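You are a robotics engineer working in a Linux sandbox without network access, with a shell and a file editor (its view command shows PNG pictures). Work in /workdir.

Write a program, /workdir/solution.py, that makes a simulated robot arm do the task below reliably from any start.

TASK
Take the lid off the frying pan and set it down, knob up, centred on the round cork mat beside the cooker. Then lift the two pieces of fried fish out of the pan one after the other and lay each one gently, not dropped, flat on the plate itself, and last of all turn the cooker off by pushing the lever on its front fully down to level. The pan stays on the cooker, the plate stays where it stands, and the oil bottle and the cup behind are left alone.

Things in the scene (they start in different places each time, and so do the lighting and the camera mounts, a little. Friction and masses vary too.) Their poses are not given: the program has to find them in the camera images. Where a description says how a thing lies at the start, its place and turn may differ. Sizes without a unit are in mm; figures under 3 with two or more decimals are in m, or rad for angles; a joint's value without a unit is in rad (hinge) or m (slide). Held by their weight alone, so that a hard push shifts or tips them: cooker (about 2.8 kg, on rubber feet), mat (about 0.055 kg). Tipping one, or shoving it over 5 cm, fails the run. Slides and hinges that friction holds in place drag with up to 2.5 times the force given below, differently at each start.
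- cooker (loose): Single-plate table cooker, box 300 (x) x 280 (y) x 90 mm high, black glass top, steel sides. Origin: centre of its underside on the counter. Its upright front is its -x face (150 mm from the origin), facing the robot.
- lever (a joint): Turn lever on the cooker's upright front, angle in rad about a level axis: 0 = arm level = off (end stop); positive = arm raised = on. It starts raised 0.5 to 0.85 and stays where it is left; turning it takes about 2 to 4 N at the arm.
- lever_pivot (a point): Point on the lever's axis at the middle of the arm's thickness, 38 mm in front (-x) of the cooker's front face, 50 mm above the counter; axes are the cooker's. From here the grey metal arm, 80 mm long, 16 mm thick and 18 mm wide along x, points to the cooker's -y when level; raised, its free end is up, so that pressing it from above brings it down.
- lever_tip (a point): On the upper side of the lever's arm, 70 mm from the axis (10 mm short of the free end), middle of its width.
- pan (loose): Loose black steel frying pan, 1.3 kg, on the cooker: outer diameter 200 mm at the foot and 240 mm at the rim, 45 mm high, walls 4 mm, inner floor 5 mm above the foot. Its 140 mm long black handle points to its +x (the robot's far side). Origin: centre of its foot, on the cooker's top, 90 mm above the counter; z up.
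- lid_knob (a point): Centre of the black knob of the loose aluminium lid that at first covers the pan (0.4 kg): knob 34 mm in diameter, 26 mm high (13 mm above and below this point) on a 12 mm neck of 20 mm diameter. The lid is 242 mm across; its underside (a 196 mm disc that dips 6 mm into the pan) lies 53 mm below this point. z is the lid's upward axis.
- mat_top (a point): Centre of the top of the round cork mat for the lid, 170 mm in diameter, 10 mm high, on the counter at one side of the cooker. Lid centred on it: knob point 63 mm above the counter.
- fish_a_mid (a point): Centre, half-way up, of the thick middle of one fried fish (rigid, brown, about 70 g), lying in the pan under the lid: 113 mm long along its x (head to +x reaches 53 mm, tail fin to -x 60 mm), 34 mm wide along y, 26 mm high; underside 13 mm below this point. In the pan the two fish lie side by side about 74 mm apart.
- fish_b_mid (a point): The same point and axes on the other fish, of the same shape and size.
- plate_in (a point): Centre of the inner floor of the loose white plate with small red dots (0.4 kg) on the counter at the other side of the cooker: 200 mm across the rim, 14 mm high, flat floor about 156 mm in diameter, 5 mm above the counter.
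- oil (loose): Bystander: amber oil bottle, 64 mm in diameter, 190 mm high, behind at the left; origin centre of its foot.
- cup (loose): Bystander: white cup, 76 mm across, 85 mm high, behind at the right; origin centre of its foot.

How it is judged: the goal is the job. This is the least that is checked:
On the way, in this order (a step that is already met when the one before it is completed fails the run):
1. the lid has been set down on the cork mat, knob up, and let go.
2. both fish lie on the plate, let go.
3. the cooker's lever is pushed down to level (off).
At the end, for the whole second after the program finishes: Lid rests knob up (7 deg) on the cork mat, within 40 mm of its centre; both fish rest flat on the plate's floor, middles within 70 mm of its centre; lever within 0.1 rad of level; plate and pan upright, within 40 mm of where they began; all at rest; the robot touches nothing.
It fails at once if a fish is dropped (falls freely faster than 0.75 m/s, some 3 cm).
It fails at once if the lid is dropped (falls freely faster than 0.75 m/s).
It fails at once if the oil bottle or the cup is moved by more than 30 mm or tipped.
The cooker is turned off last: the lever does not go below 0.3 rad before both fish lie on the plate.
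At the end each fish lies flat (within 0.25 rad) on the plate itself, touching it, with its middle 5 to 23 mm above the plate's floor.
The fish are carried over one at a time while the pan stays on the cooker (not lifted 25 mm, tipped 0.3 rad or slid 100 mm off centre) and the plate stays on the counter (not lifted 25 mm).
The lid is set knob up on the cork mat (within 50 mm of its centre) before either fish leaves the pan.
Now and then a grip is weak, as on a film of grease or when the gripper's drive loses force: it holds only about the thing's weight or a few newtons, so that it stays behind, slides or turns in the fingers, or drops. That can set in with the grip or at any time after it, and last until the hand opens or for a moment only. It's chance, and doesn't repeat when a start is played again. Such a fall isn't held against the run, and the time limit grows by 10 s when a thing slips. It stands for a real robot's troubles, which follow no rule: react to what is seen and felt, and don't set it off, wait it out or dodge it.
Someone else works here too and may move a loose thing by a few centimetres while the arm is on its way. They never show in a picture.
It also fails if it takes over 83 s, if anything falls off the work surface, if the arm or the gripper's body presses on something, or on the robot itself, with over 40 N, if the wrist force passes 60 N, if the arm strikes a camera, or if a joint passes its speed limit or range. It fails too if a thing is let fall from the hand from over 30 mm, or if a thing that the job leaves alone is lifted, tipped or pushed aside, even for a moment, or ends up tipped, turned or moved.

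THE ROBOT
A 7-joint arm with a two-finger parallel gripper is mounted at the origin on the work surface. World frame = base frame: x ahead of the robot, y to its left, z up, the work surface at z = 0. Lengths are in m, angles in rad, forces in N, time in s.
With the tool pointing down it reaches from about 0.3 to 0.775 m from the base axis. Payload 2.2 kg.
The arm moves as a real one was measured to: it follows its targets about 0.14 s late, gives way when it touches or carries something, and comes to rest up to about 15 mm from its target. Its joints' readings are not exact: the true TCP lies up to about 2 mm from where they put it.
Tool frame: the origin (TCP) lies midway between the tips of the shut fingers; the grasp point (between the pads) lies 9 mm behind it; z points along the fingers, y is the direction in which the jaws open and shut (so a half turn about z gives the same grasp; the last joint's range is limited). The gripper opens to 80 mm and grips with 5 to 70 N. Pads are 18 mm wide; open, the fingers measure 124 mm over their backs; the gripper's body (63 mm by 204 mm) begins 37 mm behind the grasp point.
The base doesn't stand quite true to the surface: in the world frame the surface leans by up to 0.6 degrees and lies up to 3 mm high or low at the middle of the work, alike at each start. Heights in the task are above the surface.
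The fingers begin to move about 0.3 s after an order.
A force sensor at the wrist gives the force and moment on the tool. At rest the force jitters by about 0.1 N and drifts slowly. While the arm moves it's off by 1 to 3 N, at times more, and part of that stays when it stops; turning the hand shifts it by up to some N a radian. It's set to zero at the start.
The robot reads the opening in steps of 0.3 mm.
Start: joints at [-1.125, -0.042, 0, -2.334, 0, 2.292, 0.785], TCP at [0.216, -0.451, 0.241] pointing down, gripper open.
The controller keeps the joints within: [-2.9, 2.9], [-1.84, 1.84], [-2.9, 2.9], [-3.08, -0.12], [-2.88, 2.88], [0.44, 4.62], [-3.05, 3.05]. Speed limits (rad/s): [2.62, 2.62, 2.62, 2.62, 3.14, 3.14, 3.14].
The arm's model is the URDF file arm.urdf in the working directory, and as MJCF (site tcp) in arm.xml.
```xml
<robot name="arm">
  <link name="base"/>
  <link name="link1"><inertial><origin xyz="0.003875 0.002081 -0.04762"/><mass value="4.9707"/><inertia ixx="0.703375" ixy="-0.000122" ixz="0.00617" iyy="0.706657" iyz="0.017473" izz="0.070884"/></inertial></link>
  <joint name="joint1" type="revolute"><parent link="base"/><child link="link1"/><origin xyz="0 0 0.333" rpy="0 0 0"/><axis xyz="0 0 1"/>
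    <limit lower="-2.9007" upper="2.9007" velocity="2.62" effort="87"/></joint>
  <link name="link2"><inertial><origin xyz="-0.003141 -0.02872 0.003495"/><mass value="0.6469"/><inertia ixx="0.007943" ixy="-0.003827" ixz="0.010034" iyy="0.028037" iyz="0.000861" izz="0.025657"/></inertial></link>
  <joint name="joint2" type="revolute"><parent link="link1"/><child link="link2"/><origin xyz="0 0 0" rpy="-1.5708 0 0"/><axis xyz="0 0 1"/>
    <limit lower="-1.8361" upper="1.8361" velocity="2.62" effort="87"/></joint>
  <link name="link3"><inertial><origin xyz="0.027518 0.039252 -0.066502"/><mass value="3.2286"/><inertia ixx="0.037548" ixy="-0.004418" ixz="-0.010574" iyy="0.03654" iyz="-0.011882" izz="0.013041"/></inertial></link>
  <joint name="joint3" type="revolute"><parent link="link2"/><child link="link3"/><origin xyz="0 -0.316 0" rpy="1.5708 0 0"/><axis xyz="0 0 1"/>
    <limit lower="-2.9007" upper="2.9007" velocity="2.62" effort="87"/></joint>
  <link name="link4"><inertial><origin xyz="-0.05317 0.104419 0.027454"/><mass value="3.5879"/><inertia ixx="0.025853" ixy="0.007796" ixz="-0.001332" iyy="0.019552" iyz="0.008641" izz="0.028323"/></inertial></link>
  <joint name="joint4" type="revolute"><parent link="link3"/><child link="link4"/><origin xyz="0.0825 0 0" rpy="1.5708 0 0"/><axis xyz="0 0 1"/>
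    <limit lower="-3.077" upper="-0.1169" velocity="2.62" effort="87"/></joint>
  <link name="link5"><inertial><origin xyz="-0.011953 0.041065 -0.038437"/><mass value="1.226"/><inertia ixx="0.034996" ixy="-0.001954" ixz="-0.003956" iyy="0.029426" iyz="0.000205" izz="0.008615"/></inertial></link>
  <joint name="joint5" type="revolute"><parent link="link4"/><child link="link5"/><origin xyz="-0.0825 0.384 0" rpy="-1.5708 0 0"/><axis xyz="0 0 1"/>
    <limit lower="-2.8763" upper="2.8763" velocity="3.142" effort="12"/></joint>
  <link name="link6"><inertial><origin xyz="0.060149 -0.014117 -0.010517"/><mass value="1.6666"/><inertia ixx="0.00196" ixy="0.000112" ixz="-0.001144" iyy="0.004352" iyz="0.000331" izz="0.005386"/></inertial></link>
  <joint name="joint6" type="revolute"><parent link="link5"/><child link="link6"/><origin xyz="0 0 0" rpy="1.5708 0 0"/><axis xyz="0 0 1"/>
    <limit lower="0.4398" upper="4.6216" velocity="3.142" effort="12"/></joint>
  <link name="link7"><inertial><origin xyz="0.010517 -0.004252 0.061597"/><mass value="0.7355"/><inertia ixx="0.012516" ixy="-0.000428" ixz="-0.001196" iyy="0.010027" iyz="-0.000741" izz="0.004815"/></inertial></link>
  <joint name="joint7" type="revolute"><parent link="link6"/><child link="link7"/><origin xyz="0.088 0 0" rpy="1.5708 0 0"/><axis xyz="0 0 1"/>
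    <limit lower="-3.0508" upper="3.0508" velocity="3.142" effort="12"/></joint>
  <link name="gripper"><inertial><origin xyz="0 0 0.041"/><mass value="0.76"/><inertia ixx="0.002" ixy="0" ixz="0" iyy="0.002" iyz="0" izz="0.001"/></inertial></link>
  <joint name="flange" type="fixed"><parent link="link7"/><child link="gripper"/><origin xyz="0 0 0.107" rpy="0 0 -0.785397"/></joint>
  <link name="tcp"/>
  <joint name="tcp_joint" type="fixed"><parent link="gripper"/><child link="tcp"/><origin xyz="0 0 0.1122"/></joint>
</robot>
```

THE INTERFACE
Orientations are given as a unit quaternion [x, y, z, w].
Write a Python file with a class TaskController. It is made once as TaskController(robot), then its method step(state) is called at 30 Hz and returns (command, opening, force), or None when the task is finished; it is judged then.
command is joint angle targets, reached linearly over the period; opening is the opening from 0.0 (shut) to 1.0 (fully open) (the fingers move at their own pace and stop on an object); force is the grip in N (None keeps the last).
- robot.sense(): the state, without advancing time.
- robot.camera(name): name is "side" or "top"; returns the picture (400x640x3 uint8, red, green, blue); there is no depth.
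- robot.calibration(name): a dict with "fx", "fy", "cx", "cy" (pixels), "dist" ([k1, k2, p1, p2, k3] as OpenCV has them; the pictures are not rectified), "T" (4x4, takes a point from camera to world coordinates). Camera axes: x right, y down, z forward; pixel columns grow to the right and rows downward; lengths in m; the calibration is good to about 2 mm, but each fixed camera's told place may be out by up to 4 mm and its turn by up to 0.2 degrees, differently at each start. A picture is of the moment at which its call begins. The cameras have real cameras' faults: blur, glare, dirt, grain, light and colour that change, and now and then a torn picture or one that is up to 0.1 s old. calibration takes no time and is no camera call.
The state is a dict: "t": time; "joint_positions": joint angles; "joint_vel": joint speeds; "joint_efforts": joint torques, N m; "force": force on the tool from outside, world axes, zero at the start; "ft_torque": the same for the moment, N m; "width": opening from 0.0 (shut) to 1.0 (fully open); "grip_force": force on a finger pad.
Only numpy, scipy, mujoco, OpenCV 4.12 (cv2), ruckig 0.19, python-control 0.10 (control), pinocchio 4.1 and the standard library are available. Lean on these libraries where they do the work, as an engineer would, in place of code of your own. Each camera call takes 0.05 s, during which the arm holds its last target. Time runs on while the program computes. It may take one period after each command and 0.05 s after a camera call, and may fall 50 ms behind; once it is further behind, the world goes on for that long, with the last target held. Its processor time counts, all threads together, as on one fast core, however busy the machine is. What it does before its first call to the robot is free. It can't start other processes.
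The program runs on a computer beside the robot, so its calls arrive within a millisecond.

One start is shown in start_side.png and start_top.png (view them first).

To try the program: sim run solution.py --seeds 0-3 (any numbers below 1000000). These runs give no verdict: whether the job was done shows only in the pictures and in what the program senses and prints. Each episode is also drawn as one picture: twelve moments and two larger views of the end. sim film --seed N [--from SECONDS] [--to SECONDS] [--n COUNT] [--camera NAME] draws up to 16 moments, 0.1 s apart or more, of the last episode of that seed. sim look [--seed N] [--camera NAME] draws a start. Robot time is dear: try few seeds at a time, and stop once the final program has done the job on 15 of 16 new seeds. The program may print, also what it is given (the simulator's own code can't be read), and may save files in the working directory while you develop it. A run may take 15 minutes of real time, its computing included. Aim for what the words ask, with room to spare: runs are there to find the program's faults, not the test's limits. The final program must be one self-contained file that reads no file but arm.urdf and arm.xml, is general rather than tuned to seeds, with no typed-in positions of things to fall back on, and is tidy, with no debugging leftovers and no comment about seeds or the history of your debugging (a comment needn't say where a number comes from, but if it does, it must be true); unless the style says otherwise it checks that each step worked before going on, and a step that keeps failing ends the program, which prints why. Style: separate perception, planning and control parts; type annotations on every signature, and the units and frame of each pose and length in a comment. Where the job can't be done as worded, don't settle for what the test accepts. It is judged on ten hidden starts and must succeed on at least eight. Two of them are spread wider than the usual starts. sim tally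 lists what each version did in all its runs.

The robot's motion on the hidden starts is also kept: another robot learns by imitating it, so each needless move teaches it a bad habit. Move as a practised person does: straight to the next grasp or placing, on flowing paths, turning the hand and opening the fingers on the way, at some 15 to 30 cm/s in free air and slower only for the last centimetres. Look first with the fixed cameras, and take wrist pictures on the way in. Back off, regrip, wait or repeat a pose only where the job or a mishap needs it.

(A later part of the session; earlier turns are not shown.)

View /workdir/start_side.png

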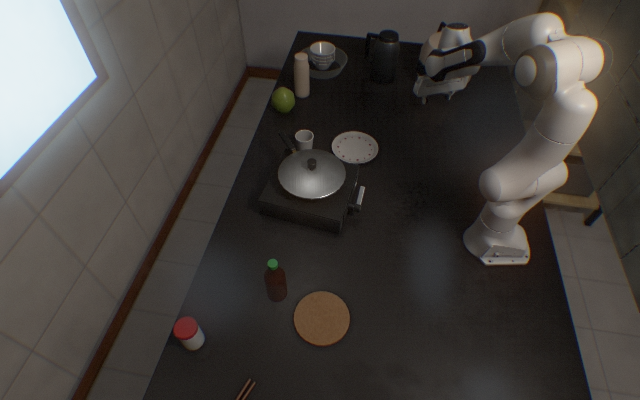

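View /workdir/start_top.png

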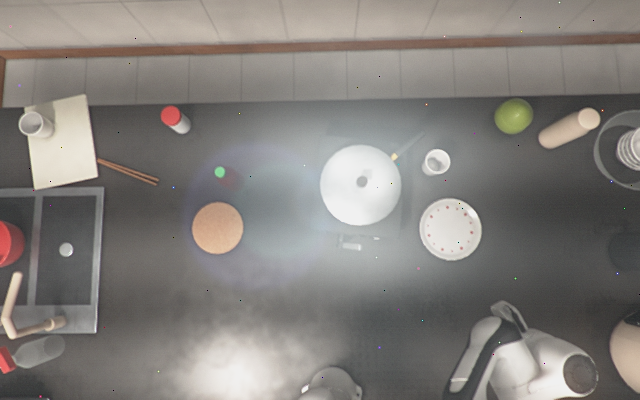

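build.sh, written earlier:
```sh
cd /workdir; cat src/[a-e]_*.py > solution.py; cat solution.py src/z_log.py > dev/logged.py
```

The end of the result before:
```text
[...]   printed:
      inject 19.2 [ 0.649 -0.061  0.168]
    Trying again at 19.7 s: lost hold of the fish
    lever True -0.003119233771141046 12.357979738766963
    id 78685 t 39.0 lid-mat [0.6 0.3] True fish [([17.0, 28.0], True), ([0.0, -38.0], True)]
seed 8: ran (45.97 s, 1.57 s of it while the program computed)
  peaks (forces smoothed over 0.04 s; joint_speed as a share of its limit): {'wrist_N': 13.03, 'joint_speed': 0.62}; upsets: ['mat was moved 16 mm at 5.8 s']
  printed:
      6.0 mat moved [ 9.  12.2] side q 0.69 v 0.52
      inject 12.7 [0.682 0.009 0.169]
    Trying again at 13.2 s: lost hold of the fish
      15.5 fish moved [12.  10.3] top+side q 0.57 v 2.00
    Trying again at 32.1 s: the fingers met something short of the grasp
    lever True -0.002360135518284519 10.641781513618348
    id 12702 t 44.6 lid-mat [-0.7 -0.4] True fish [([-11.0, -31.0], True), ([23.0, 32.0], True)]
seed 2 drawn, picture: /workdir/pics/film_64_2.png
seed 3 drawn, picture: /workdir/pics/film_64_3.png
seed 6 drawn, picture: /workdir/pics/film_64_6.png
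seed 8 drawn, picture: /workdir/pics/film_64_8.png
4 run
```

```bash
cd /workdir; python dev/fin.py 74975:16.4 84342:15 12702:22 12702:30; python dev/pl.py 74975 12 14.8 | grep fish;  python dev/pl.py 12702 12 36 | grep 'fish top+'
```

View /workdir/pics/z.png

View /workdir/pics/film_64_6.png

```text
12.0 fish top+side [0.  0.5 0. ] [ 0.643 -0.006  0.108  2.618  0.     0.   ] q 0.73 v 2.00
12.0 fish top+side [ -64.5 -130.2    0. ] [ 0.456 -0.     0.016  1.488  0.     0.   ] q 0.34 v 1.00
12.0 fish top+side [ 147.5 -147.5    0. ] [ 0.668 -0.018  0.108  2.955  0.     0.   ] q 0.44 v 2.00
12.0 fish top+side [-28.2  18.8   0. ] [6.390e-01 1.000e-03 1.230e-01 2.633e+00 0.000e+00 0.000e+00] q 0.64 v 2.00
12.0 fish top+side [-24.   15.8   0. ] [ 6.440e-01 -2.000e-03  1.380e-01  2.588e+00 -4.000e-01  0.000e+00] q 0.44 v 2.00
12.0 fish top+side [-28.8   9.5   0. ] [ 0.639 -0.008  0.153  2.595  0.4    0.   ] q 0.34 v 2.00
13.7 fish top+side [0.  0.5 0. ] [ 0.643 -0.006  0.108  2.618  0.     0.   ] q 0.75 v 2.00
13.7 fish top+side [-155.3  232.8    0. ] [0.365 0.363 0.016 2.917 0.    0.   ] q 0.35 v 1.90
13.7 fish top+side [ 11.5 -62.    0. ] [0.532 0.068 0.108 2.296 0.    0.   ] q 0.64 v 2.00
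13.7 fish top+side [ 3.5 -4.   0. ] [0.535 0.064 0.118 2.341 0.4   0.   ] q 0.72 v 2.00
13.7 fish top+side [ 3.5 -0.5  0. ] [0.535 0.067 0.133 2.341 0.4   0.   ] q 0.76 v 2.00
13.7 fish top+side [4.5 0.8 0. ] [0.536 0.069 0.148 2.348 0.4   0.   ] q 0.72 v 2.00
14.7 fish top+side [ 0.5 -0.5  0. ] [ 0.644 -0.007  0.108  2.603  0.     0.   ] q 0.75 v 2.00
14.7 fish top+side [-80.8 -99.2   0. ] [ 0.455 -0.032  0.016  1.571  0.     0.   ] q 0.31 v 2.00
14.7 fish top+side [-3.2 -1.   0. ] [0.532 0.066 0.108 2.296 0.    0.   ] q 0.63 v 2.00
14.7 fish top+side [ 3.5 -3.5  0. ] [0.536 0.063 0.118 2.319 0.4   0.   ] q 0.72 v 2.00
14.7 fish top+side [3.5 0.3 0. ] [0.536 0.067 0.133 2.341 0.4   0.   ] q 0.75 v 2.00
14.7 fish top+side [4.8 2.  0. ] [0.537 0.068 0.148 2.356 0.4   0.   ] q 0.72 v 2.00
13.9 fish top+side [11.8 10.8  0. ] [ 0.688 -0.023  0.108  2.792  0.     0.   ] q 0.52 v 2.00
13.9 fish top+side [-49.5 135.8   0. ] [ 0.518 -0.017  0.016  1.631  0.     0.   ] q 0.26 v 1.80
13.9 fish top+side [93.2 89.5  0. ] [ 0.661 -0.063  0.108  2.543  0.     0.   ] q 0.48 v 2.00
13.9 fish top+side [-2.   4.5  0. ] [ 0.659 -0.058  0.123  2.543  0.     0.   ] q 0.46 v 2.00
13.9 fish top+side [-8.8  7.8  0. ] [ 0.652 -0.055  0.138  2.648 -0.4    0.   ] q 0.33 v 2.00
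13.9 fish top+side [19.5 38.5  0. ] [ 0.681 -0.024  0.153  3.001 -0.4    0.   ] q 0.35 v 2.00
15.5 fish top+side [12.  10.3  0. ] [ 0.688 -0.023  0.108  2.785  0.     0.   ] q 0.57 v 2.00
15.5 fish top+side [-133.7 -244.8    0. ] [ 0.434 -0.397  0.016  1.795  0.     0.   ] q 0.36 v 1.43
15.5 fish top+side [94.2 87.8  0. ] [ 0.662 -0.065  0.108  2.521  0.     0.   ] q 0.53 v 2.00
15.5 fish top+side [-3.   4.5  0. ] [ 0.659 -0.06   0.123  2.551  0.     0.   ] q 0.52 v 2.00
15.5 fish top+side [-1.5  3.   0. ] [ 0.661 -0.062  0.138  2.566 -0.4    0.   ] q 0.36 v 2.00
15.5 fish top+side [ 9.  42.7  0. ] [ 0.671 -0.022  0.153  2.776  0.     0.   ] q 0.37 v 2.00
21.0 fish top+side [0.8 3.  0. ] [ 0.663 -0.062  0.108  2.491  0.     0.   ] q 0.61 v 2.00
21.0 fish top+side [  -6.5 -164.2    0. ] [ 0.692 -0.16   0.016  2.73   0.     0.   ] q 0.25 v 2.00
21.0 fish top+side [-1.8 -4.2  0. ] [0.697 0.    0.108 2.775 0.    0.   ] q 0.63 v 2.00
21.0 fish top+side [-3.   4.2  0. ] [0.694 0.005 0.123 2.768 0.    0.   ] q 0.56 v 2.00
21.0 fish top+side [0.5 1.  0. ] [6.970e-01 1.000e-03 1.380e-01 2.655e+00 4.000e-01 0.000e+00] q 0.44 v 2.00
21.0 fish top+side [-6.5  2.8  0. ] [0.69  0.003 0.153 2.61  0.4   0.   ] q 0.33 v 2.00
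22.2 fish top+side [1.  2.5 0. ] [ 0.663 -0.062  0.108  2.506  0.     0.   ] q 0.62 v 2.00
22.2 fish top+side [  -8.8 -149.     0. ] [ 0.69  -0.144  0.016  2.244  0.     0.   ] q 0.25 v 2.00
22.2 fish top+side [-2.8 -4.   0. ] [6.96e-01 1.00e-03 1.08e-01 2.79e+00 0.00e+00 0.00e+00] q 0.64 v 2.00
22.2 fish top+side [-2.  4.  0.] [0.694 0.005 0.123 2.768 0.    0.   ] q 0.57 v 2.00
22.2 fish top+side [-40. -52.   0.] [ 0.656 -0.051  0.138  2.55   0.     0.   ] q 0.45 v 2.00
22.2 fish top+side [-7.5  1.7  0. ] [6.880e-01 2.000e-03 1.530e-01 2.618e+00 4.000e-01 0.000e+00] q 0.34 v 2.00
29.1 fish top+side [-0.8  2.8  0. ] [ 0.661 -0.062  0.108  2.528  0.     0.   ] q 0.66 v 2.00
32.5 fish top+side [-1.8  1.5  0. ] [ 0.363 -0.443  0.018 -0.389  0.     0.   ] q 0.69 v 1.77
32.5 fish top+side [  8.2 -72.7   0. ] [ 0.67  -0.137  0.016  2.514  0.     0.   ] q 0.00 v 0.67
32.5 fish top+side [-34.2  34.2   0. ] [ 0.628 -0.03   0.108  2.191  0.     0.   ] q 0.32 v 1.00
34.3 fish top+side [-2.   0.5  0. ] [ 0.363 -0.444  0.018 -0.434  0.     0.   ] q 0.72 v 1.23
34.3 fish top+side [ 24.5 -91.    0. ] [ 0.687 -0.156  0.016  2.603  0.     0.   ] q 0.30 v 2.00
34.3 fish top+side [0.5 2.3 0. ] [ 0.663 -0.062  0.108  2.506  0.     0.   ] q 0.64 v 2.00
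34.3 fish top+side [-3.  6.  0.] [ 0.66  -0.056  0.123  2.536  0.     0.   ] q 0.62 v 2.00
34.3 fish top+side [-6.5 11.   0. ] [ 0.656 -0.051  0.138  2.536  0.     0.   ] q 0.49 v 2.00
34.3 fish top+side [-2.2  5.2  0. ] [ 0.66  -0.057  0.153  2.468 -0.4    0.   ] q 0.34 v 2.00
```

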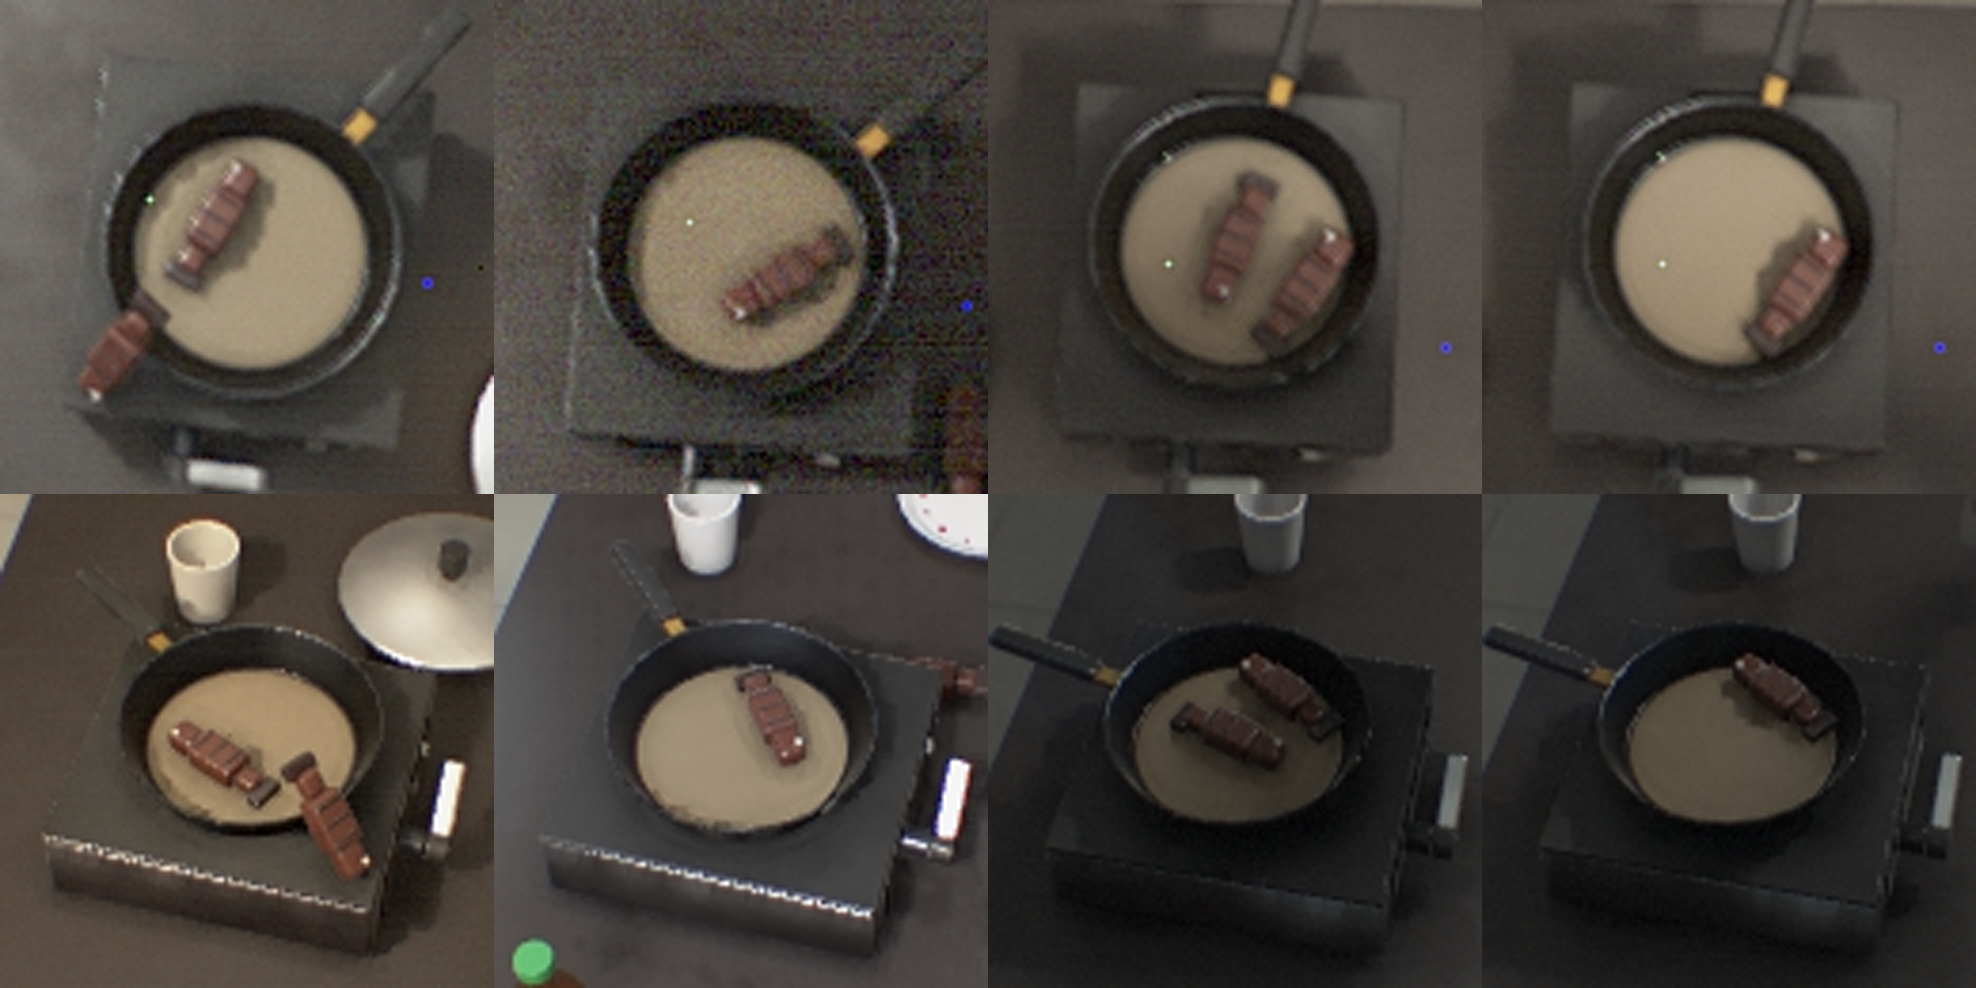

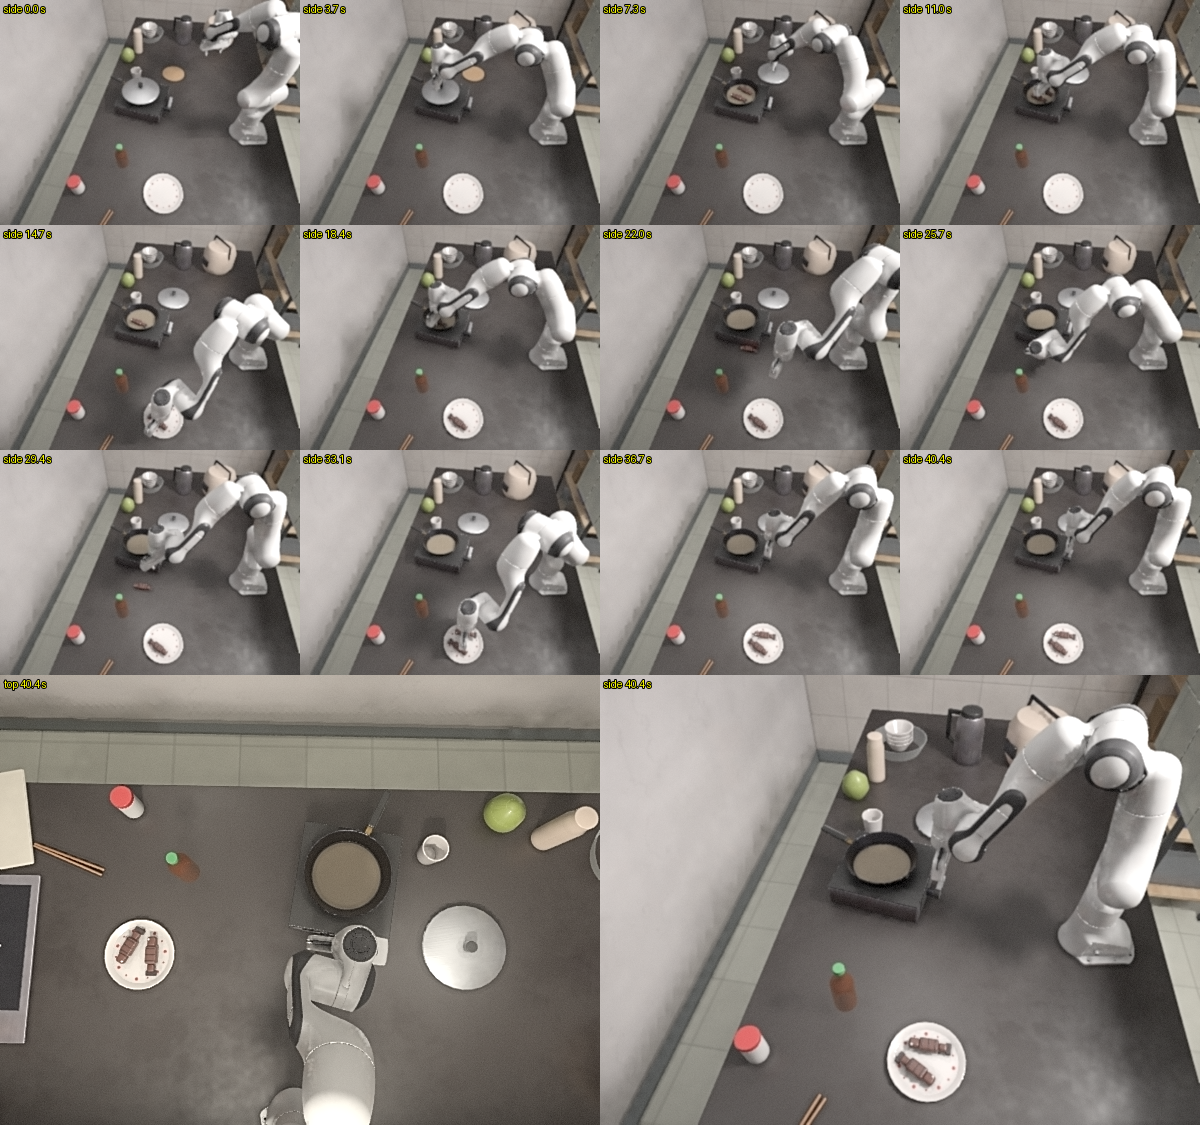

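```bash
cd /workdir; PYTHONPATH=dev python - <<'E'
from ed import Ed
e=Ed('b_perception.py')
e.rep('''        return self.quality >= 0.64 and self.in_view >= (0.7 if level_distance(self.pose, expected) < 0.03 else 1.5)
''','''        enough = 0.7 if level_distance(self.pose, expected) < 0.03 else 1.5
        return (self.quality >= 0.64 and self.in_view >= enough) or (self.quality >= 0.57 and self.in_view >= 1.95)
''')
e.save()
e=Ed('c_planning.py')
e.between('def obstacles_round','def grasp_room','''def propped(scene: Scene, fish: Thing) -> bool:
    """Whether a fish is held up off the ground by a rim or the other fish."""
    return bool(fish.pose[2] > scene.ground(fish.pose) + FISH_HEIGHT / 2 + 0.005)


def obstacles_round(scene: Scene, fish: Thing) -> list[Obstacle]:
    """All that stands in the way of a hand at a fish, save the plate, and the pan if the fish lies in or on it."""
    at_pan = scene.ground(fish.pose) == PAN_FLOOR or propped(scene, fish)
    return [obstacle for obstacle in obstacles_in(scene, fish)
            if obstacle.top > PLATE_TOP and not (at_pan and obstacle.top == PAN_TOP)]


''')
e.rep('''        return (fish.pose[2] < scene.ground(fish.pose) + FISH_HEIGHT / 2 + 0.005, hemmed_in,
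                hemmed_in and fish_drag(scene, fish, False, hand[3]) is None, level_distance(fish.pose, hand))''','''        stuck = hemmed_in and fish_drag(scene, fish, False, hand[3]) is None
        return not propped(scene, fish), hemmed_in, stuck, level_distance(fish.pose, hand)''')
e.rep('''    speeds = np.r_[LIFT_SPEED, np.full(len(path) - 1, FREE_SPEED), LIFT_SPEED,''','''    stretched = np.interp(np.linalg.norm(path[1:, :2], axis=1), (0.7, 0.78), (1.0, 0.45))  # the elbow moves fast out there
    speeds = np.r_[LIFT_SPEED, FREE_SPEED * stretched, LIFT_SPEED,''')
e.between('    room_now, room_for_next','def lever_contact','''    cost = (30 * np.maximum(0.01 - room_at(poses, parts, obstacles), 0) + 6 * np.maximum(0.025 - room_at(poses, parts, tall), 0)
            + 6 * np.abs(asides) + 0.04 * np.abs(poses[:, 3] - near[3]) + 0.2 * level_distance(poses, near))
    other = scene.other_fish(fish)
    if served(scene, other):  # side by side with it
        cost += 0.1 * np.abs(np.sin(poses[:, 3] - other.pose[3]))
    else:  # on the far half, with room on the near half for the other fish
        other_half = np.column_stack([2 * centre - places, poses[:, 3:]])
        cost += 6 * np.maximum(0.025 - room_at(other_half, parts, tall), 0) - 0.4 * level_distance(poses, scene.pan.pose)
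    return poses[np.argmin(cost)]


''')
e.rep('    other_half = np.column_stack([2 * centre - places, poses[:, 3:]])\n    cost = (','    cost = (')
e.save()
Ed('d_control.py').rep('MAX_SPEED = 2.3','MAX_SPEED = 2.0').save()
e=Ed('e_task.py')
e.rep('''        yield from self.stand_aside(fish.pose)
        yield from self.find_fish_again(fish)
''','''        yield from self.find_fish_again(fish)
''')
e.between('        free = yield from self.travel(lambda: goal() +','    def place(','''        free = yield from self.travel(lambda: goal() + np.r_[0.011 * UP, 0, 0, 0], 0.12, support, opening=opening)
        end, usual = goal(), arm.usual_lift()
        if not free and level_distance(arm.tcp, end) > 0.015:
            return False
        onward = np.r_[end - np.r_[0.012 * UP, 0, 0, 0], TOUCH_SPEED][None]
        arm.follow(onward)
        while not arm.resting:
            yield
            early = arm.tcp[2] > end[2] + 0.006  # a load that has turned or slid in the fingers is pressed flat
            if self.feel(usual, BUMP_FORCE if early else SET_DOWN_FORCE):
                if not early or arm.lasting_lift() - usual > BUMP_FORCE:
                    return arm.tcp[2] < end[2] + 0.045
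                arm.follow(onward)
        return False

''')
e.rep('''            others = [other for other in self.scene.fish if other is not fish and other.confirmed]
            for thing in (self.scene.plate, self.scene.pan, *others):
                self.track(thing, views)
            return find_fallen_fish(views, self.scene, fish.pose, reach, [other.pose for other in others])
''','''            other = self.scene.other_fish(fish)
            for thing in (self.scene.plate, self.scene.pan, other):
                self.track(thing, views)
            return find_fallen_fish(views, self.scene, fish.pose, reach, [other.pose] if other.confirmed else [])
''')
e.rep('''        for fish in scene.fish:
            if not fish.confirmed:''','''        for fish in sorted(scene.fish, key=lambda fish: fish not in self.fallen):
            if not fish.confirmed:''')
e.rep('(scene.pan, scene.lever) if served(scene, other) else (scene.pan, other):','(scene.lever, scene.pan, other):')
e.rep('''        views = self.look()
        yield from self.let_go(make_pose([*arm.tcp[:2], MAT_TOP''','''        views = self.look()
        self.track(scene.lever, views)
        yield from self.let_go(make_pose([*arm.tcp[:2], MAT_TOP''')
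e.rep('''        off = stopped and abs(arm.tcp[2] - level) < 0.006
        print("lever", stopped, arm.tcp[2] - level, arm.lasting_lift() - unloaded)
''','''        off = stopped and level - 0.009 < arm.tcp[2] < level + 0.004
''')
e.save()
E
sh build.sh; cat solution.py; awk 'length>120' solution.py | wc -l
```

```text
"""Lid to the cork mat, both fish to the plate, cooker off.

Lengths are in m, angles in rad, forces in N and times in s. Points are in the world (base) frame unless a
comment says otherwise. A "pose" is [x, y, z, yaw, pitch, roll] in the world frame, turned about z, then the new y,
then the new x. The hand's pose is that of its TCP; with all angles zero it points down and its jaws move along y.
"""
from __future__ import annotations

import itertools
from collections import Counter, deque
from dataclasses import dataclass, field, replace
from functools import partial
from typing import Any, Callable, Generator, Sequence

import cv2
import mujoco
import numpy as np
from scipy.spatial.transform import Rotation

Array = np.ndarray
State = dict[str, Any]
Blocker = tuple[Array, float]  # what hides the view: the hull of some points (m, world), swollen by a radius (m)

PERIOD = 1 / 30  # s
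UP = np.array([0.0, 0.0, 1.0])

# Sizes (m). Heights called TOP or FLOOR are above the counter.
COOKER_HALF = (0.15, 0.14)  # along the cooker's x and y
COOKER_TOP = 0.09
PAN_RADIUS = 0.12
PAN_FLOOR_RADIUS = 0.096
PAN_FLOOR = 0.095
PAN_TOP = 0.135
LID_RADIUS = 0.121
LID_RIM = 0.008  # rim above the lid's underside
LID_DIP = 0.006  # underside below the pan's rim
KNOB_RISE = 0.045  # knob centre above the lid's rim
KNOB_WIDTH = 0.034
MAT_RADIUS = 0.085
MAT_TOP = 0.01
PLATE_RADIUS = 0.1
PLATE_FLOOR_RADIUS = 0.078
PLATE_FLOOR = 0.005
PLATE_TOP = 0.014
FISH_HALF_LENGTH = 0.06
FISH_WIDTH = 0.034
FISH_HEIGHT = 0.026
LEVER_LENGTH = 0.08
LEVER_HALF_THICKNESS = 0.008
PIVOT_AHEAD = 0.188  # lever pivot in front of the cooker's centre
PIVOT_HEIGHT = 0.05
BOTTLE_RADIUS = 0.032
BOTTLE_TOP = 0.19
CUP_RADIUS = 0.038
CUP_TOP = 0.085
PAD_RISE = 0.009  # grasp point behind the TCP
PALM_RISE = 0.046  # underside of the gripper's body behind the TCP
FULL_OPENING = 0.08


class Mishap(Exception):
    """A step did not work; the message says why. It is final if the step has had all its tries."""

    def __init__(self, reason: str, final: bool = False) -> None:
        super().__init__(reason)
        self.final = final


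def make_pose(point: Sequence[float], yaw: float = 0.0, pitch: float = 0.0, roll: float = 0.0) -> Array:
    """Pose from a point (m, world) and angles (rad)."""
    return np.array([*point, yaw, pitch, roll])


def rotation_of(pose: Array) -> Array:
    """Body-to-world rotation matrix of a pose, or one for each row of poses."""
    return Rotation.from_euler("ZYX", pose[..., 3:6]).as_matrix()


def heading(yaw: float | Array) -> Array:
    """Level unit vector(s) at yaw (rad) from world x."""
    return np.stack([np.cos(yaw), np.sin(yaw), np.zeros_like(yaw)], axis=-1)


def level_distance(a: Array, b: Array) -> Array:
    """Distance (m) between points or poses, seen from above."""
    return np.linalg.norm(a[..., :2] - b[..., :2], axis=-1)


# ---------------------------------------------------------------------------------------------------------------
# Perception: every thing is found by laying its known outline over the edges in the two cameras' pictures
# ---------------------------------------------------------------------------------------------------------------

CAMERAS = ("top", "side")
PICTURE_SIZE = (640, 400)  # pixels
WORK_CENTRE = np.array([0.53, 0.0])  # m, world: middle of the area that is searched
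WORK_HALF = (0.33, 0.62)  # m along world x and y
WORK_REACH = 0.93  # m from the base axis: neither the hand nor the lid gets further
ENOUGH_IN_VIEW = 0.2  # least share of an outline that must be in view


@dataclass(frozen=True)
class Channel:
    """A grey picture mixed from red, green and blue."""

    weights: tuple[float, float, float]
    blur: float  # pixels
    half_match: float  # step across an edge that counts as half a match


LIGHT = Channel((1 / 3, 1 / 3, 1 / 3), 0.7, 20.0)
CORK = Channel((1.3, 0.0, -1.0), 0.9, 15.0)
RED = Channel((1.0, -1.4, 0.4), 1.1, 5.0)  # yellowish oil comes out as dark as grey does
GREEN = Channel((-1.0, 1.0, 0.0), 1.0, 10.0)


class Camera:
    """A fixed camera. Its pixels are those of the picture with the lens distortion taken out."""

    def __init__(self, name: str, calibration: dict[str, Any]) -> None:
        self.name = name
        self.matrix = np.array([[calibration["fx"], 0, calibration["cx"]], [0, calibration["fy"], calibration["cy"]], [0, 0, 1]])
        self.rotation = np.array(calibration["T"])[:3, :3]  # camera to world
        self.origin = np.array(calibration["T"])[:3, 3]  # m, world
        self.undistort_maps = cv2.initUndistortRectifyMap(
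            self.matrix, np.array(calibration["dist"], float), None, self.matrix, PICTURE_SIZE, cv2.CV_16SC2)

    def project(self, points: Array) -> Array:
        """Pixels of a 2-D array of points (m, world)."""
        projection = self.matrix @ self.rotation.T @ np.column_stack([np.eye(3), -self.origin])
        return cv2.perspectiveTransform(np.ascontiguousarray(points, np.float32), projection)

    def onto_level(self, points: Array, z: float) -> Array:
        """Where the lines of sight through points (m, world) meet the level plane at height z (m)."""
        rays = points - self.origin
        return self.origin + rays * (z - self.origin[2]) / rays[..., 2:]

    def clear_mask(self, blockers: Sequence[Blocker]) -> Array:
        """Picture that is 1 where no blocker is in the way and 0 elsewhere."""
        mask = np.ones(PICTURE_SIZE[::-1], np.uint8)
        for points, radius in blockers:
            hull = cv2.convexHull(np.clip(self.project(points[None])[0], -2000, 2000).round().astype(np.int32))
            depth = max(((points - self.origin) @ self.rotation[:, 2]).min(), 0.2)
            cv2.fillConvexPoly(mask, hull, 0)
            cv2.polylines(mask, [hull], True, 0, int(2 * radius * self.matrix[0, 0] / depth) + 1)
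        return mask


def level_grid(centre: Array, half: Sequence[float], z: float, step: float) -> Array:
    """Points (m, world) of a level grid at height z, rows along x and columns along y."""
    xs, ys = (centre[i] + step * np.arange(-round(half[i] / step), round(half[i] / step) + 1) for i in (0, 1))
    return np.stack(np.broadcast_arrays(xs[:, None], ys[None, :], z), axis=-1)


class View:
    """One picture, white-balanced on the counter, and the part of it that is not hidden."""

    def __init__(self, camera: Camera, picture: Array, blockers: Sequence[Blocker]) -> None:
        self.camera = camera
        self.picture = cv2.remap(picture, *camera.undistort_maps, cv2.INTER_LINEAR).astype(np.float32)
        self.clear = camera.clear_mask(blockers)
        counter = camera.project(level_grid(WORK_CENTRE, WORK_HALF, 0.0, 0.025))
        colours = cv2.remap(self.picture, counter, None, cv2.INTER_LINEAR).reshape(-1, 3) + 5.0
        self.white = np.median(colours / colours.mean(axis=1, keepdims=True), axis=0)
        self.channels: dict[Channel, Array] = {}

    def sample(self, channel: Channel, points: Array) -> tuple[Array, Array]:
        """A channel's values at a 2-D array of points (m, world), and which of the points are in view."""
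        if channel not in self.channels:
            mixed = cv2.transform(self.picture, (np.array(channel.weights) / self.white)[None])
            self.channels[channel] = cv2.GaussianBlur(mixed, (0, 0), channel.blur)
        pixels = self.camera.project(points)
        return (cv2.remap(self.channels[channel], pixels, None, cv2.INTER_LINEAR, borderMode=cv2.BORDER_REPLICATE),
                cv2.remap(self.clear, pixels, None, cv2.INTER_NEAREST))


@dataclass(frozen=True, eq=False)
class Outline:
    """Upper edge of a thing that is brighter inside than outside in one channel."""

    channel: Channel
    edges: dict[str, Array]  # for each camera, rows of point and outward step (m, the thing's own frame)
    grid_step: float  # m, for the search
    free: tuple[float, ...]  # first step (m, rad) of the fit for each pose entry, 0 where the entry is known
    least_match: float = 0.42  # Sighting.quality that counts as found
    least_view: float = 0.0  # share in view below which a thing's place is not called into question
    wall: float = 0.0  # m: where the thing faces a camera, its outline lies this much lower

    def seen_by(self, camera: Camera, poses: Array) -> tuple[Array, Array]:
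        """Points and outward steps (m, world) of the outline, for each row of poses."""
        edge, to_world = self.edges[camera.name], rotation_of(poses).transpose(0, 2, 1)
        points, outward = poses[:, None, :3] + edge[:, :3] @ to_world, edge[:, 3:] @ to_world
        if self.wall:
            points[..., 2] -= self.wall * (np.einsum("pki,pki->pk", outward, camera.origin - points) > 0)
        return points, outward


def circle(radius: float) -> Array:
    """Points (m) round a level circle about the origin."""
    return radius * heading(np.linspace(0, 2 * np.pi, 60, endpoint=False))


def disc_outline(channel: Channel, radius: float, wall: float = 0.0) -> Outline:
    """A level circle about the origin; radius and wall in m."""
    edge = np.hstack([circle(radius), circle(0.004)])
    return Outline(channel, dict.fromkeys(CAMERAS, edge), 0.005, (0.002, 0.002, 0, 0, 0, 0), wall=wall)


def fish_outline() -> Outline:
    """The red-brown body without its dark tail fin, taken as alike at both ends; origin at its middle."""
    flank, step = [(0.042, 0.011), (0.034, 0.012), (0.02, 0.016), (0.012, 0.017), (0.004, 0.017)], 0.006
    rows = [(a * x, b * y, 0.011, 0, b * step, 0) for x, y in flank for a in (-1, 1) for b in (-1, 1)]
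    rows += [(a * 0.048, y, 0.008, a * step, 0, 0) for y in np.linspace(-0.006, 0.006, 5) for a in (-1, 1)]
    return Outline(RED, dict.fromkeys(CAMERAS, np.array(rows)), 0.004, (0.002, 0.002, 0, 0.06, 0, 0),
                   least_match=0.47, least_view=0.55, wall=0.016)


def lever_outline() -> Outline:
    """The bright part of the lever's arm; origin at the pivot, roll = minus the lever's angle."""
    top, step, across = LEVER_HALF_THICKNESS, 0.0035, (-0.005, 0.0, 0.005)
    rows = [(a * 0.009, -s, top, a * step, 0, 0) for s in np.linspace(0.02, 0.074, 6) for a in (-1, 1)]
    rows += [(x, -0.014, top, 0, step, 0) for x in across]
    upper_end = [(x, -LEVER_LENGTH, top, 0, -step, 0) for x in across]
    lower_end = [(x, -LEVER_LENGTH, -top, 0, -0.7 * step, -0.7 * step) for x in across]  # end face seen from above
    return Outline(LIGHT, {"top": np.array(rows + lower_end), "side": np.array(rows + upper_end)}, 0.003,
                   (0.002, 0.002, 0, 0.05, 0, 0), least_match=0.38, least_view=0.8)


LID = disc_outline(LIGHT, LID_RADIUS)
MAT = disc_outline(CORK, MAT_RADIUS, MAT_TOP)
PLATE = disc_outline(LIGHT, PLATE_RADIUS)
PAN = disc_outline(LIGHT, PAN_FLOOR_RADIUS - 0.002)  # the pale oil on its floor
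CUP = disc_outline(LIGHT, CUP_RADIUS)
BOTTLE = disc_outline(GREEN, 0.015)  # its cap
FISH = fish_outline()
LEVER = lever_outline()


@dataclass(frozen=True)
class Sighting:
    """Best fit of an outline."""

    pose: Array
    outline: Outline
    quality: float  # mean match, 0 to 1, along the part that is in view
    in_view: float  # that part's share, summed over the views

    @property
    def found(self) -> bool:
        return self.quality >= self.outline.least_match and self.in_view >= ENOUGH_IN_VIEW

    def beyond_doubt(self, expected: Array) -> bool:
        """Whether it is clear in both cameras, or in one and about where it was expected (m, world)."""
        enough = 0.7 if level_distance(self.pose, expected) < 0.03 else 1.5
        return (self.quality >= 0.64 and self.in_view >= enough) or (self.quality >= 0.57 and self.in_view >= 1.95)


def match(views: Sequence[View], outline: Outline, poses: Array) -> tuple[Array, Array]:
    """For each pose, the outline's match and its share in view, both summed over the views."""
    total, in_view = np.zeros(len(poses)), np.zeros(len(poses))
    for view in views:
        points, outward = outline.seen_by(view.camera, poses)
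        inside, inside_clear = view.sample(outline.channel, points - outward)
        outside, outside_clear = view.sample(outline.channel, points + outward)
        step, clear = inside - outside, inside_clear * outside_clear
        total += (clear * step / (np.abs(step) + outline.channel.half_match)).mean(axis=1)
        in_view += clear.mean(axis=1)
    return total, in_view


def fit(views: Sequence[View], outline: Outline, pose: Array, free: Sequence[float] | None = None) -> Sighting:
    """Improve a pose by pattern search; `free` replaces the outline's own first steps (m, rad)."""
    pattern = np.array(list(itertools.product(*[(0, -step, step) if step else (0,) for step in free or outline.free])))
    scale = 1.0
    for _ in range(25):
        total, in_view = match(views, outline, pose + scale * pattern)
        best = int(np.argmax(total / (in_view + 0.2)))
        pose = pose + scale * pattern[best]
        if best == 0:
            scale /= 2
            if scale < 0.1:
                break
    return Sighting(pose, outline, total[best] / max(in_view[best], 1e-3), in_view[best])


def edge_directions(view: View, channel: Channel, grid: Array) -> Array:
    """Brightness gradient (x, y) over a level grid, scaled to a length of about 1 on any clear edge."""
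    values, clear = view.sample(channel, grid)
    gradient = np.stack(np.gradient(cv2.GaussianBlur(values, (0, 0), 0.7)), axis=-1)
    size = np.hypot(gradient[..., 0], gradient[..., 1])
    return gradient * (clear / (size + 2 * np.median(size[::3, ::3]) + 0.1 * channel.half_match))[..., None]


def edge_votes(camera: Camera, directions: Array, outline: Outline, pose: Array, border: int) -> Array:
    """How well the outline, turned as at `pose`, lies on the edges at each grid cell but the outer `border` ones."""
    (edge,), (outward,) = outline.seen_by(camera, pose[None])
    points = camera.onto_level(edge, pose[2])
    inward = (camera.onto_level(edge - outward, pose[2]) - points)[:, :2]
    inward /= np.linalg.norm(inward, axis=1, keepdims=True)
    cells = np.clip(np.round((points - pose[:3])[:, :2] / outline.grid_step), -border, border).astype(int) + border
    rows, columns = np.subtract(directions.shape[:2], 2 * border)
    return sum(cv2.transform(directions[i:i + rows, j:j + columns], way[None]) for (i, j), way in zip(cells, inward))


def search(views: Sequence[View], outline: Outline, centre: Array, half: Sequence[float],
           turns: Sequence[Sequence[float]] = ((0.0, 0.0, 0.0),),
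           allowed: Callable[[Array], Array] | None = None) -> Sighting:
    """Best fit within `half` (m along x and y) of a centre (m, world), at its height.

    `turns` lists the yaw, pitch and roll (rad) to start from; allowed(points) can rule places out.
    """
    step = outline.grid_step
    border = int(np.abs(outline.edges["top"][:, :3]).max() / step) + 6
    grid = level_grid(centre, np.add(half, border * step), centre[2], step)
    places = grid[border:-border, border:-border]
< truncated lines 315-1150 >
...w:
            shares[0] = self.shares_in_view([target], blockers, 0.025)
        shares[0] *= shares[0] > max(target.outline.least_view, ENOUGH_IN_VIEW)
        shares[1:] *= shares[1:] > 0.75
        if not shares.any():
            return False
        worth = shares.sum(axis=0) + shares[0]
        worth[self.last_camera] *= 0.85
        self.last_camera = int(np.argmax(worth))
        camera = self.cameras[self.last_camera]
        self.arm.pause_next = True
        yield
        view = View(camera, self.robot.camera(camera.name), self.arm.blockers(self.load))
        moved = [thing for thing, share in zip(things, shares[:, self.last_camera]) if share and self.track(thing, [view])]
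        return target in moved

    def confirm(self, things: Sequence[Thing]) -> Steps:
        """Stop and look for those of the things that were not seen on the way."""
        unseen = [thing for thing in things if not thing.confirmed]
        if unseen:
            yield from self.settle()
            views = self.look()
            for thing in unseen:
                self.track(thing, views)

    def stand_aside(self, place: Array) -> Steps:
        """Move no further than it takes for the cameras to see all round a place (m, world)."""
        kinematics, q = self.arm.kinematics, self.arm.state["joint_positions"]

        def seen_from(pose: Array) -> float:
            blockers = kinematics.blockers(kinematics.inverse(pose, kinematics.inverse(pose, q)), self.arm.width, None)
            return min(self.shares_in_view([Thing(LID, make_pose(place[:3]))], blockers).sum(), 1.8)

        lookout = max(lookout_poses(self.arm.reference.lead), key=seen_from)
        yield from self.travel(lambda: lookout, None)
        yield from self.settle()

    def find_again(self, thing: Thing, name: str, finder: Callable[[Sequence[View], float], Sighting]) -> Steps:
        """Find a lost thing with finder(views, reach in m), standing aside only if it cannot be made out from here."""
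        sighting = finder(self.look(), 0.18)
        if not sighting.beyond_doubt(thing.pose):
            yield from self.stand_aside(thing.pose)
            sighting = finder(self.look(), 0.3)
        thing.pose, thing.confirmed = required(sighting, name), True

    def find_lid_again(self) -> Steps:
        def finder(views: Sequence[View], reach: float) -> Sighting:
            self.track(self.scene.mat, views)
            return find_lid(views, self.scene.lid.pose, reach)

        yield from self.find_again(self.scene.lid, "lid", finder)

    def find_fish_again(self, fish: Thing) -> Steps:
        def finder(views: Sequence[View], reach: float) -> Sighting:
            other = self.scene.other_fish(fish)
            for thing in (self.scene.plate, self.scene.pan, other):
                self.track(thing, views)
            return find_fallen_fish(views, self.scene, fish.pose, reach, [other.pose] if other.confirmed else [])

        yield from self.find_again(fish, "fish", finder)

    # ----- Moving

    def feel(self, usual: float, limit: float) -> bool:
        """Watch the grip. True, with the arm stopped, if the upward force is `limit` (N) above its usual value (N)."""
        if self.held and self.arm.width < self.held_width - 0.011:
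            raise Mishap("lost hold of the " + ("lid" if self.load is LID else "fish"))
        if self.arm.lasting_lift() - usual > limit or self.arm.state["force"][2] - usual > 2 * limit + BUMP_FORCE:
            self.arm.stop_on_contact()
            return True
        return False

    def travel(self, goal: Callable[[], Array], end_speed: float | None, target: Thing | None = None,
               others: Sequence[Thing] = (), opening: float | None = None) -> Steps:
        """Go to the hand pose goal(), which is asked anew whenever the target is seen to move.

        Other things are looked for on the way, and the fingers take an opening (m) once they are clear. Returns True
        while the hand is still moving in, or False if it met something first.
        """
        arm = self.arm

        def set_out(moving_in: bool) -> None:
            parts, obstacles = hand_parts(max(arm.width, opening or 0.0), self.load), obstacles_in(self.scene, self.held)
            arm.follow(plan_route(arm.reference.lead, goal(), parts, obstacles, end_speed, moving_in))

        start, start_pose, usual = arm.tcp, arm.reference.lead, arm.usual_lift()
        set_out(False)
        next_glance = arm.time + 0.6
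        under_way, may_regrip = False, self.held is not None
        while not arm.reference.at_end:
            yield
            to_go = np.linalg.norm(arm.tcp - arm.reference.route[-1, :3])
            under_way = under_way or np.linalg.norm(arm.tcp - start) > 0.02
            if opening is not None and under_way:
                arm.opening = opening
            if to_go > 0.03:
                usual = arm.usual_lift()
            if self.feel(usual, BUMP_FORCE if under_way else 2 * JAM_FORCE):
                return False
            if may_regrip and arm.grip_is_weak and np.linalg.norm(arm.tcp - start) < 0.008:
                yield from self.regrip(start_pose)
                may_regrip, next_glance = False, arm.time + 0.6
                set_out(False)
            if target and arm.time >= next_glance and to_go > 0.035:
                moved = yield from self.glance(target, others)
                next_glance = arm.time + (0.1 if moved else 0.2 if to_go < 0.25 else 0.45)
                if moved:
                    set_out(True)
        return True

    def regrip(self, grasp: Array) -> Steps:
        """The grip has gone weak with the load barely lifted: open the fingers and close them again at a hand pose."""
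        arm, thing, load = self.arm, self.held, self.arm.load
        print(f"Gripping again at {arm.time:.1f} s: the grip went weak")
        arm.stop_on_contact()
        arm.follow(np.r_[grasp, TOUCH_SPEED][None])
        arm.opening, arm.load = self.held_width + 0.01, 0.0
        yield from self.let_go(thing.pose)
        yield from self.settle()
        yield from self.close_on(thing, arm.grip)
        arm.load = load

    def settle(self) -> Steps:
        while not self.arm.resting:
            yield

    def recover(self) -> Steps:
        """After a mishap: stop, and open the fingers if they have lost their load or closed on it badly."""
        arm = self.arm
        usual, halt = arm.usual_lift(), arm.reference.lead.copy()
        halt[2] = max(halt[2], arm.tcp[2] + 0.01)
        arm.follow(np.r_[halt, FREE_SPEED][None])
        if self.held:
            self.held.pose = make_pose([*arm.tcp[:2], self.scene.ground(arm.tcp) + FISH_HEIGHT / 2], self.held.pose[3])
            self.held.confirmed = False
            self.fallen.add(self.held)
            self.held, arm.load = None, 0.0
            arm.opening = min(max(self.held_width + 0.012, 0.05), FULL_OPENING)
        ordered = arm.time
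        yield
        while not arm.resting or (arm.width < arm.opening - 0.008 and arm.time < ordered + 1.5):
            yield
            self.feel(usual, JAM_FORCE)

    def pick(self, thing: Thing, grasp: Callable[[], Array], opening: float, others: Sequence[Thing] = ()) -> Steps:
        """Reach for a thing, with the fingers at an opening (m), until it is time to close them."""
        arm = self.arm
        free = yield from self.travel(grasp, REACH_SPEED, thing, others, opening)
        usual, goal = arm.usual_lift(), grasp()
        while free and not arm.resting and np.linalg.norm(arm.tcp - goal[:3]) > 0.012:
            yield
            free = not self.feel(usual, BUMP_FORCE)
        if np.linalg.norm(arm.tcp - goal[:3]) > 0.012:
            thing.confirmed = False
            raise Mishap("the fingers met something short of the grasp")

    def close_on(self, thing: Thing, grip: float) -> Steps:
        """Close the fingers with a grip (N), and check by their opening that they hold the thing."""
        arm = self.arm
        arm.opening, arm.grip = 0.0, grip
        ordered, usual = arm.time, arm.usual_lift()
        while arm.time < ordered + 0.45 or abs(arm.past[-3]["width"] - arm.state["width"]) > 0.005:
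            yield
            arm.touching = arm.touching or arm.state["grip_force"] > 2.0 or self.feel(usual, BUMP_FORCE)
        self.held, self.held_width = thing, arm.width
        if not 0.022 < arm.width < 0.04:
            raise Mishap("the fingers did not close on the thing as they should")

    def touch_down(self, goal: Callable[[], Array], support: Thing | None = None, opening: float | None = None) -> Steps:
        """Travel to the hand pose goal() and on, slowly, until something is felt. True if that was near the goal."""
        arm = self.arm
        free = yield from self.travel(lambda: goal() + np.r_[0.011 * UP, 0, 0, 0], 0.12, support, opening=opening)
        end, usual = goal(), arm.usual_lift()
        if not free and level_distance(arm.tcp, end) > 0.015:
            return False
        onward = np.r_[end - np.r_[0.012 * UP, 0, 0, 0], TOUCH_SPEED][None]
        arm.follow(onward)
        while not arm.resting:
            yield
            early = arm.tcp[2] > end[2] + 0.006  # a load that has turned or slid in the fingers is pressed flat
            if self.feel(usual, BUMP_FORCE if early else SET_DOWN_FORCE):
                if not early or arm.lasting_lift() - usual > BUMP_FORCE:
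                    return arm.tcp[2] < end[2] + 0.045
                arm.follow(onward)
        return False

    def place(self, placing: Callable[[], Array], support: Thing, opening: float) -> Steps:
        """Carry the held thing to a support, lower it until it rests, and order the fingers to an opening (m)."""
        for _ in range(TRIES):
            if (yield from self.touch_down(placing, support)):
                self.arm.load, self.arm.opening = 0.0, opening
                yield
                return
            self.track(support, self.look())
        raise Mishap("the load does not come to rest where it should", final=True)

    def let_go(self, pose: Array) -> Steps:
        """Wait for the opening fingers to part from the held thing, which is then believed to have a pose."""
        ordered = self.arm.time
        while self.arm.width < self.held_width + 0.003:
            if self.arm.time > ordered + 2.0:
                raise Mishap("the fingers do not open")
            yield
        self.held.pose, self.held.confirmed = pose, False
        self.fallen.discard(self.held)
        self.held = None

    # ----- The steps of the job

    def move_lid(self) -> Steps:
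        scene, arm, lid = self.scene, self.arm, self.scene.lid
        yaw = np.arctan2(lid.pose[1], lid.pose[0])
        yield from self.pick(lid, lambda: knob_grasp(lid.pose, yaw), 0.07)
        yield from self.close_on(lid, LID_GRIP)
        arm.load = LID_WEIGHT
        yield from self.place(lambda: lid_placing(scene, yaw), scene.mat, 0.06)
        views = self.look()
        self.track(scene.lever, views)
        yield from self.let_go(make_pose([*arm.tcp[:2], MAT_TOP + LID_RIM]))
        scene.fish = scene.fish or find_fish_in_pan(views, scene)

    def drag_fish(self, fish: Thing) -> Steps:
        """Draw a fish that is hemmed in, or stands on its narrow side, to where it lies flat and free."""
        arm = self.arm
        drag = fish_drag(self.scene, fish, fish in self.on_edge, arm.reference.lead[3])
        fish.confirmed = False
        if drag is None:
            raise Mishap("a fish lies where the hand can neither take nor drag it")
        start, end = drag
        if not (yield from self.touch_down(lambda: start, opening=0.0)):
            raise Mishap("the fingers did not meet the back of a fish")
        arm.follow(np.r_[end[:2], arm.tcp[2] - 0.005, end[3:], REACH_SPEED][None])
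        arm.touching = True
        yield from self.settle()
        self.on_edge.discard(fish)
        fish.pose = fish.pose + end - start
        yield from self.find_fish_again(fish)

    def move_fish(self, fish: Thing) -> Steps:
        scene, arm = self.scene, self.arm
        other = scene.other_fish(fish)
        if fish in self.on_edge or grasp_room(scene, fish, fish.pose) < 0:
            yield from self.drag_fish(fish)
            if grasp_room(scene, fish, fish.pose) < 0:
                raise Mishap("a fish is still hemmed in")
        start_yaw = arm.reference.lead[3]
        yield from self.pick(fish, lambda: fish_grasp(scene, fish.pose, start_yaw), fish_opening(scene, fish), [scene.lid, other])
        yield from self.confirm([scene.lid])
        if not (scene.lid.confirmed and lid_on_mat(scene)):
            raise Mishap("the lid is not seen on the mat")
        yield from self.close_on(fish, FISH_GRIP)
        if self.held_width < (FISH_WIDTH + FISH_HEIGHT) / 2:
            self.on_edge.add(fish)
            raise Mishap("a fish stands on its narrow side")
        rise = arm.reference.lead[2] - fish.pose[2] + FISH_HEIGHT / 2
        goal, plate = fish_placing(scene, fish, rise, arm.reference.lead), scene.plate.pose

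        def placing() -> Array:
            return goal if scene.plate.pose is plate else fish_placing(scene, fish, rise, goal + scene.plate.pose - plate)

        yield from self.place(placing, scene.plate, self.held_width + 0.012)
        views = self.look()
        for thing in (scene.lever, scene.pan, other):
            self.track(thing, views)
        yield from self.let_go(make_pose([*arm.tcp[:2], PLATE_FLOOR + FISH_HEIGHT / 2], arm.reference.lead[3]))

    def turn_off(self) -> Steps:
        scene, arm, lever = self.scene, self.arm, self.scene.lever
        yaw, start_angle = arm.reference.lead[3], 1.05
        if not (yield from self.travel(lambda: lever_contact(lever.pose, start_angle, yaw), 0.12, lever, scene.fish, 0.0)):
            raise Mishap("the fingers met something above the lever")
        for fish in scene.fish:
            fish.confirmed = fish.confirmed and served(scene, fish)
        yield from self.confirm(scene.fish)
        if not all(fish.confirmed and served(scene, fish) for fish in scene.fish):
            raise Mishap("the fish are not both seen on the plate")
        unloaded, level = arm.usual_lift(), PIVOT_HEIGHT + LEVER_HALF_THICKNESS
        arm.follow(lever_route(lever.pose, start_angle, yaw))
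        stopped = False
        while not stopped and not arm.resting:
            yield
            stopped = self.feel(unloaded, JAM_FORCE) or (arm.tcp[2] < level + 0.004 and self.feel(arm.usual_lift(), END_STOP_FORCE))
        off = stopped and level - 0.009 < arm.tcp[2] < level + 0.004
        arm.follow(np.r_[arm.reference.lead + np.r_[0.06 * UP, 0, 0, 0], LIFT_SPEED][None])
        yield from self.settle()
        if not off:
            yield from self.stand_aside(lever.pose)
            lever.pose = required(find_lever(self.look(), scene.pan.pose, (0.1, 0.35, 0.6, 0.8)), "lever")
            raise Mishap("the lever was not felt to stop at level")
29
```

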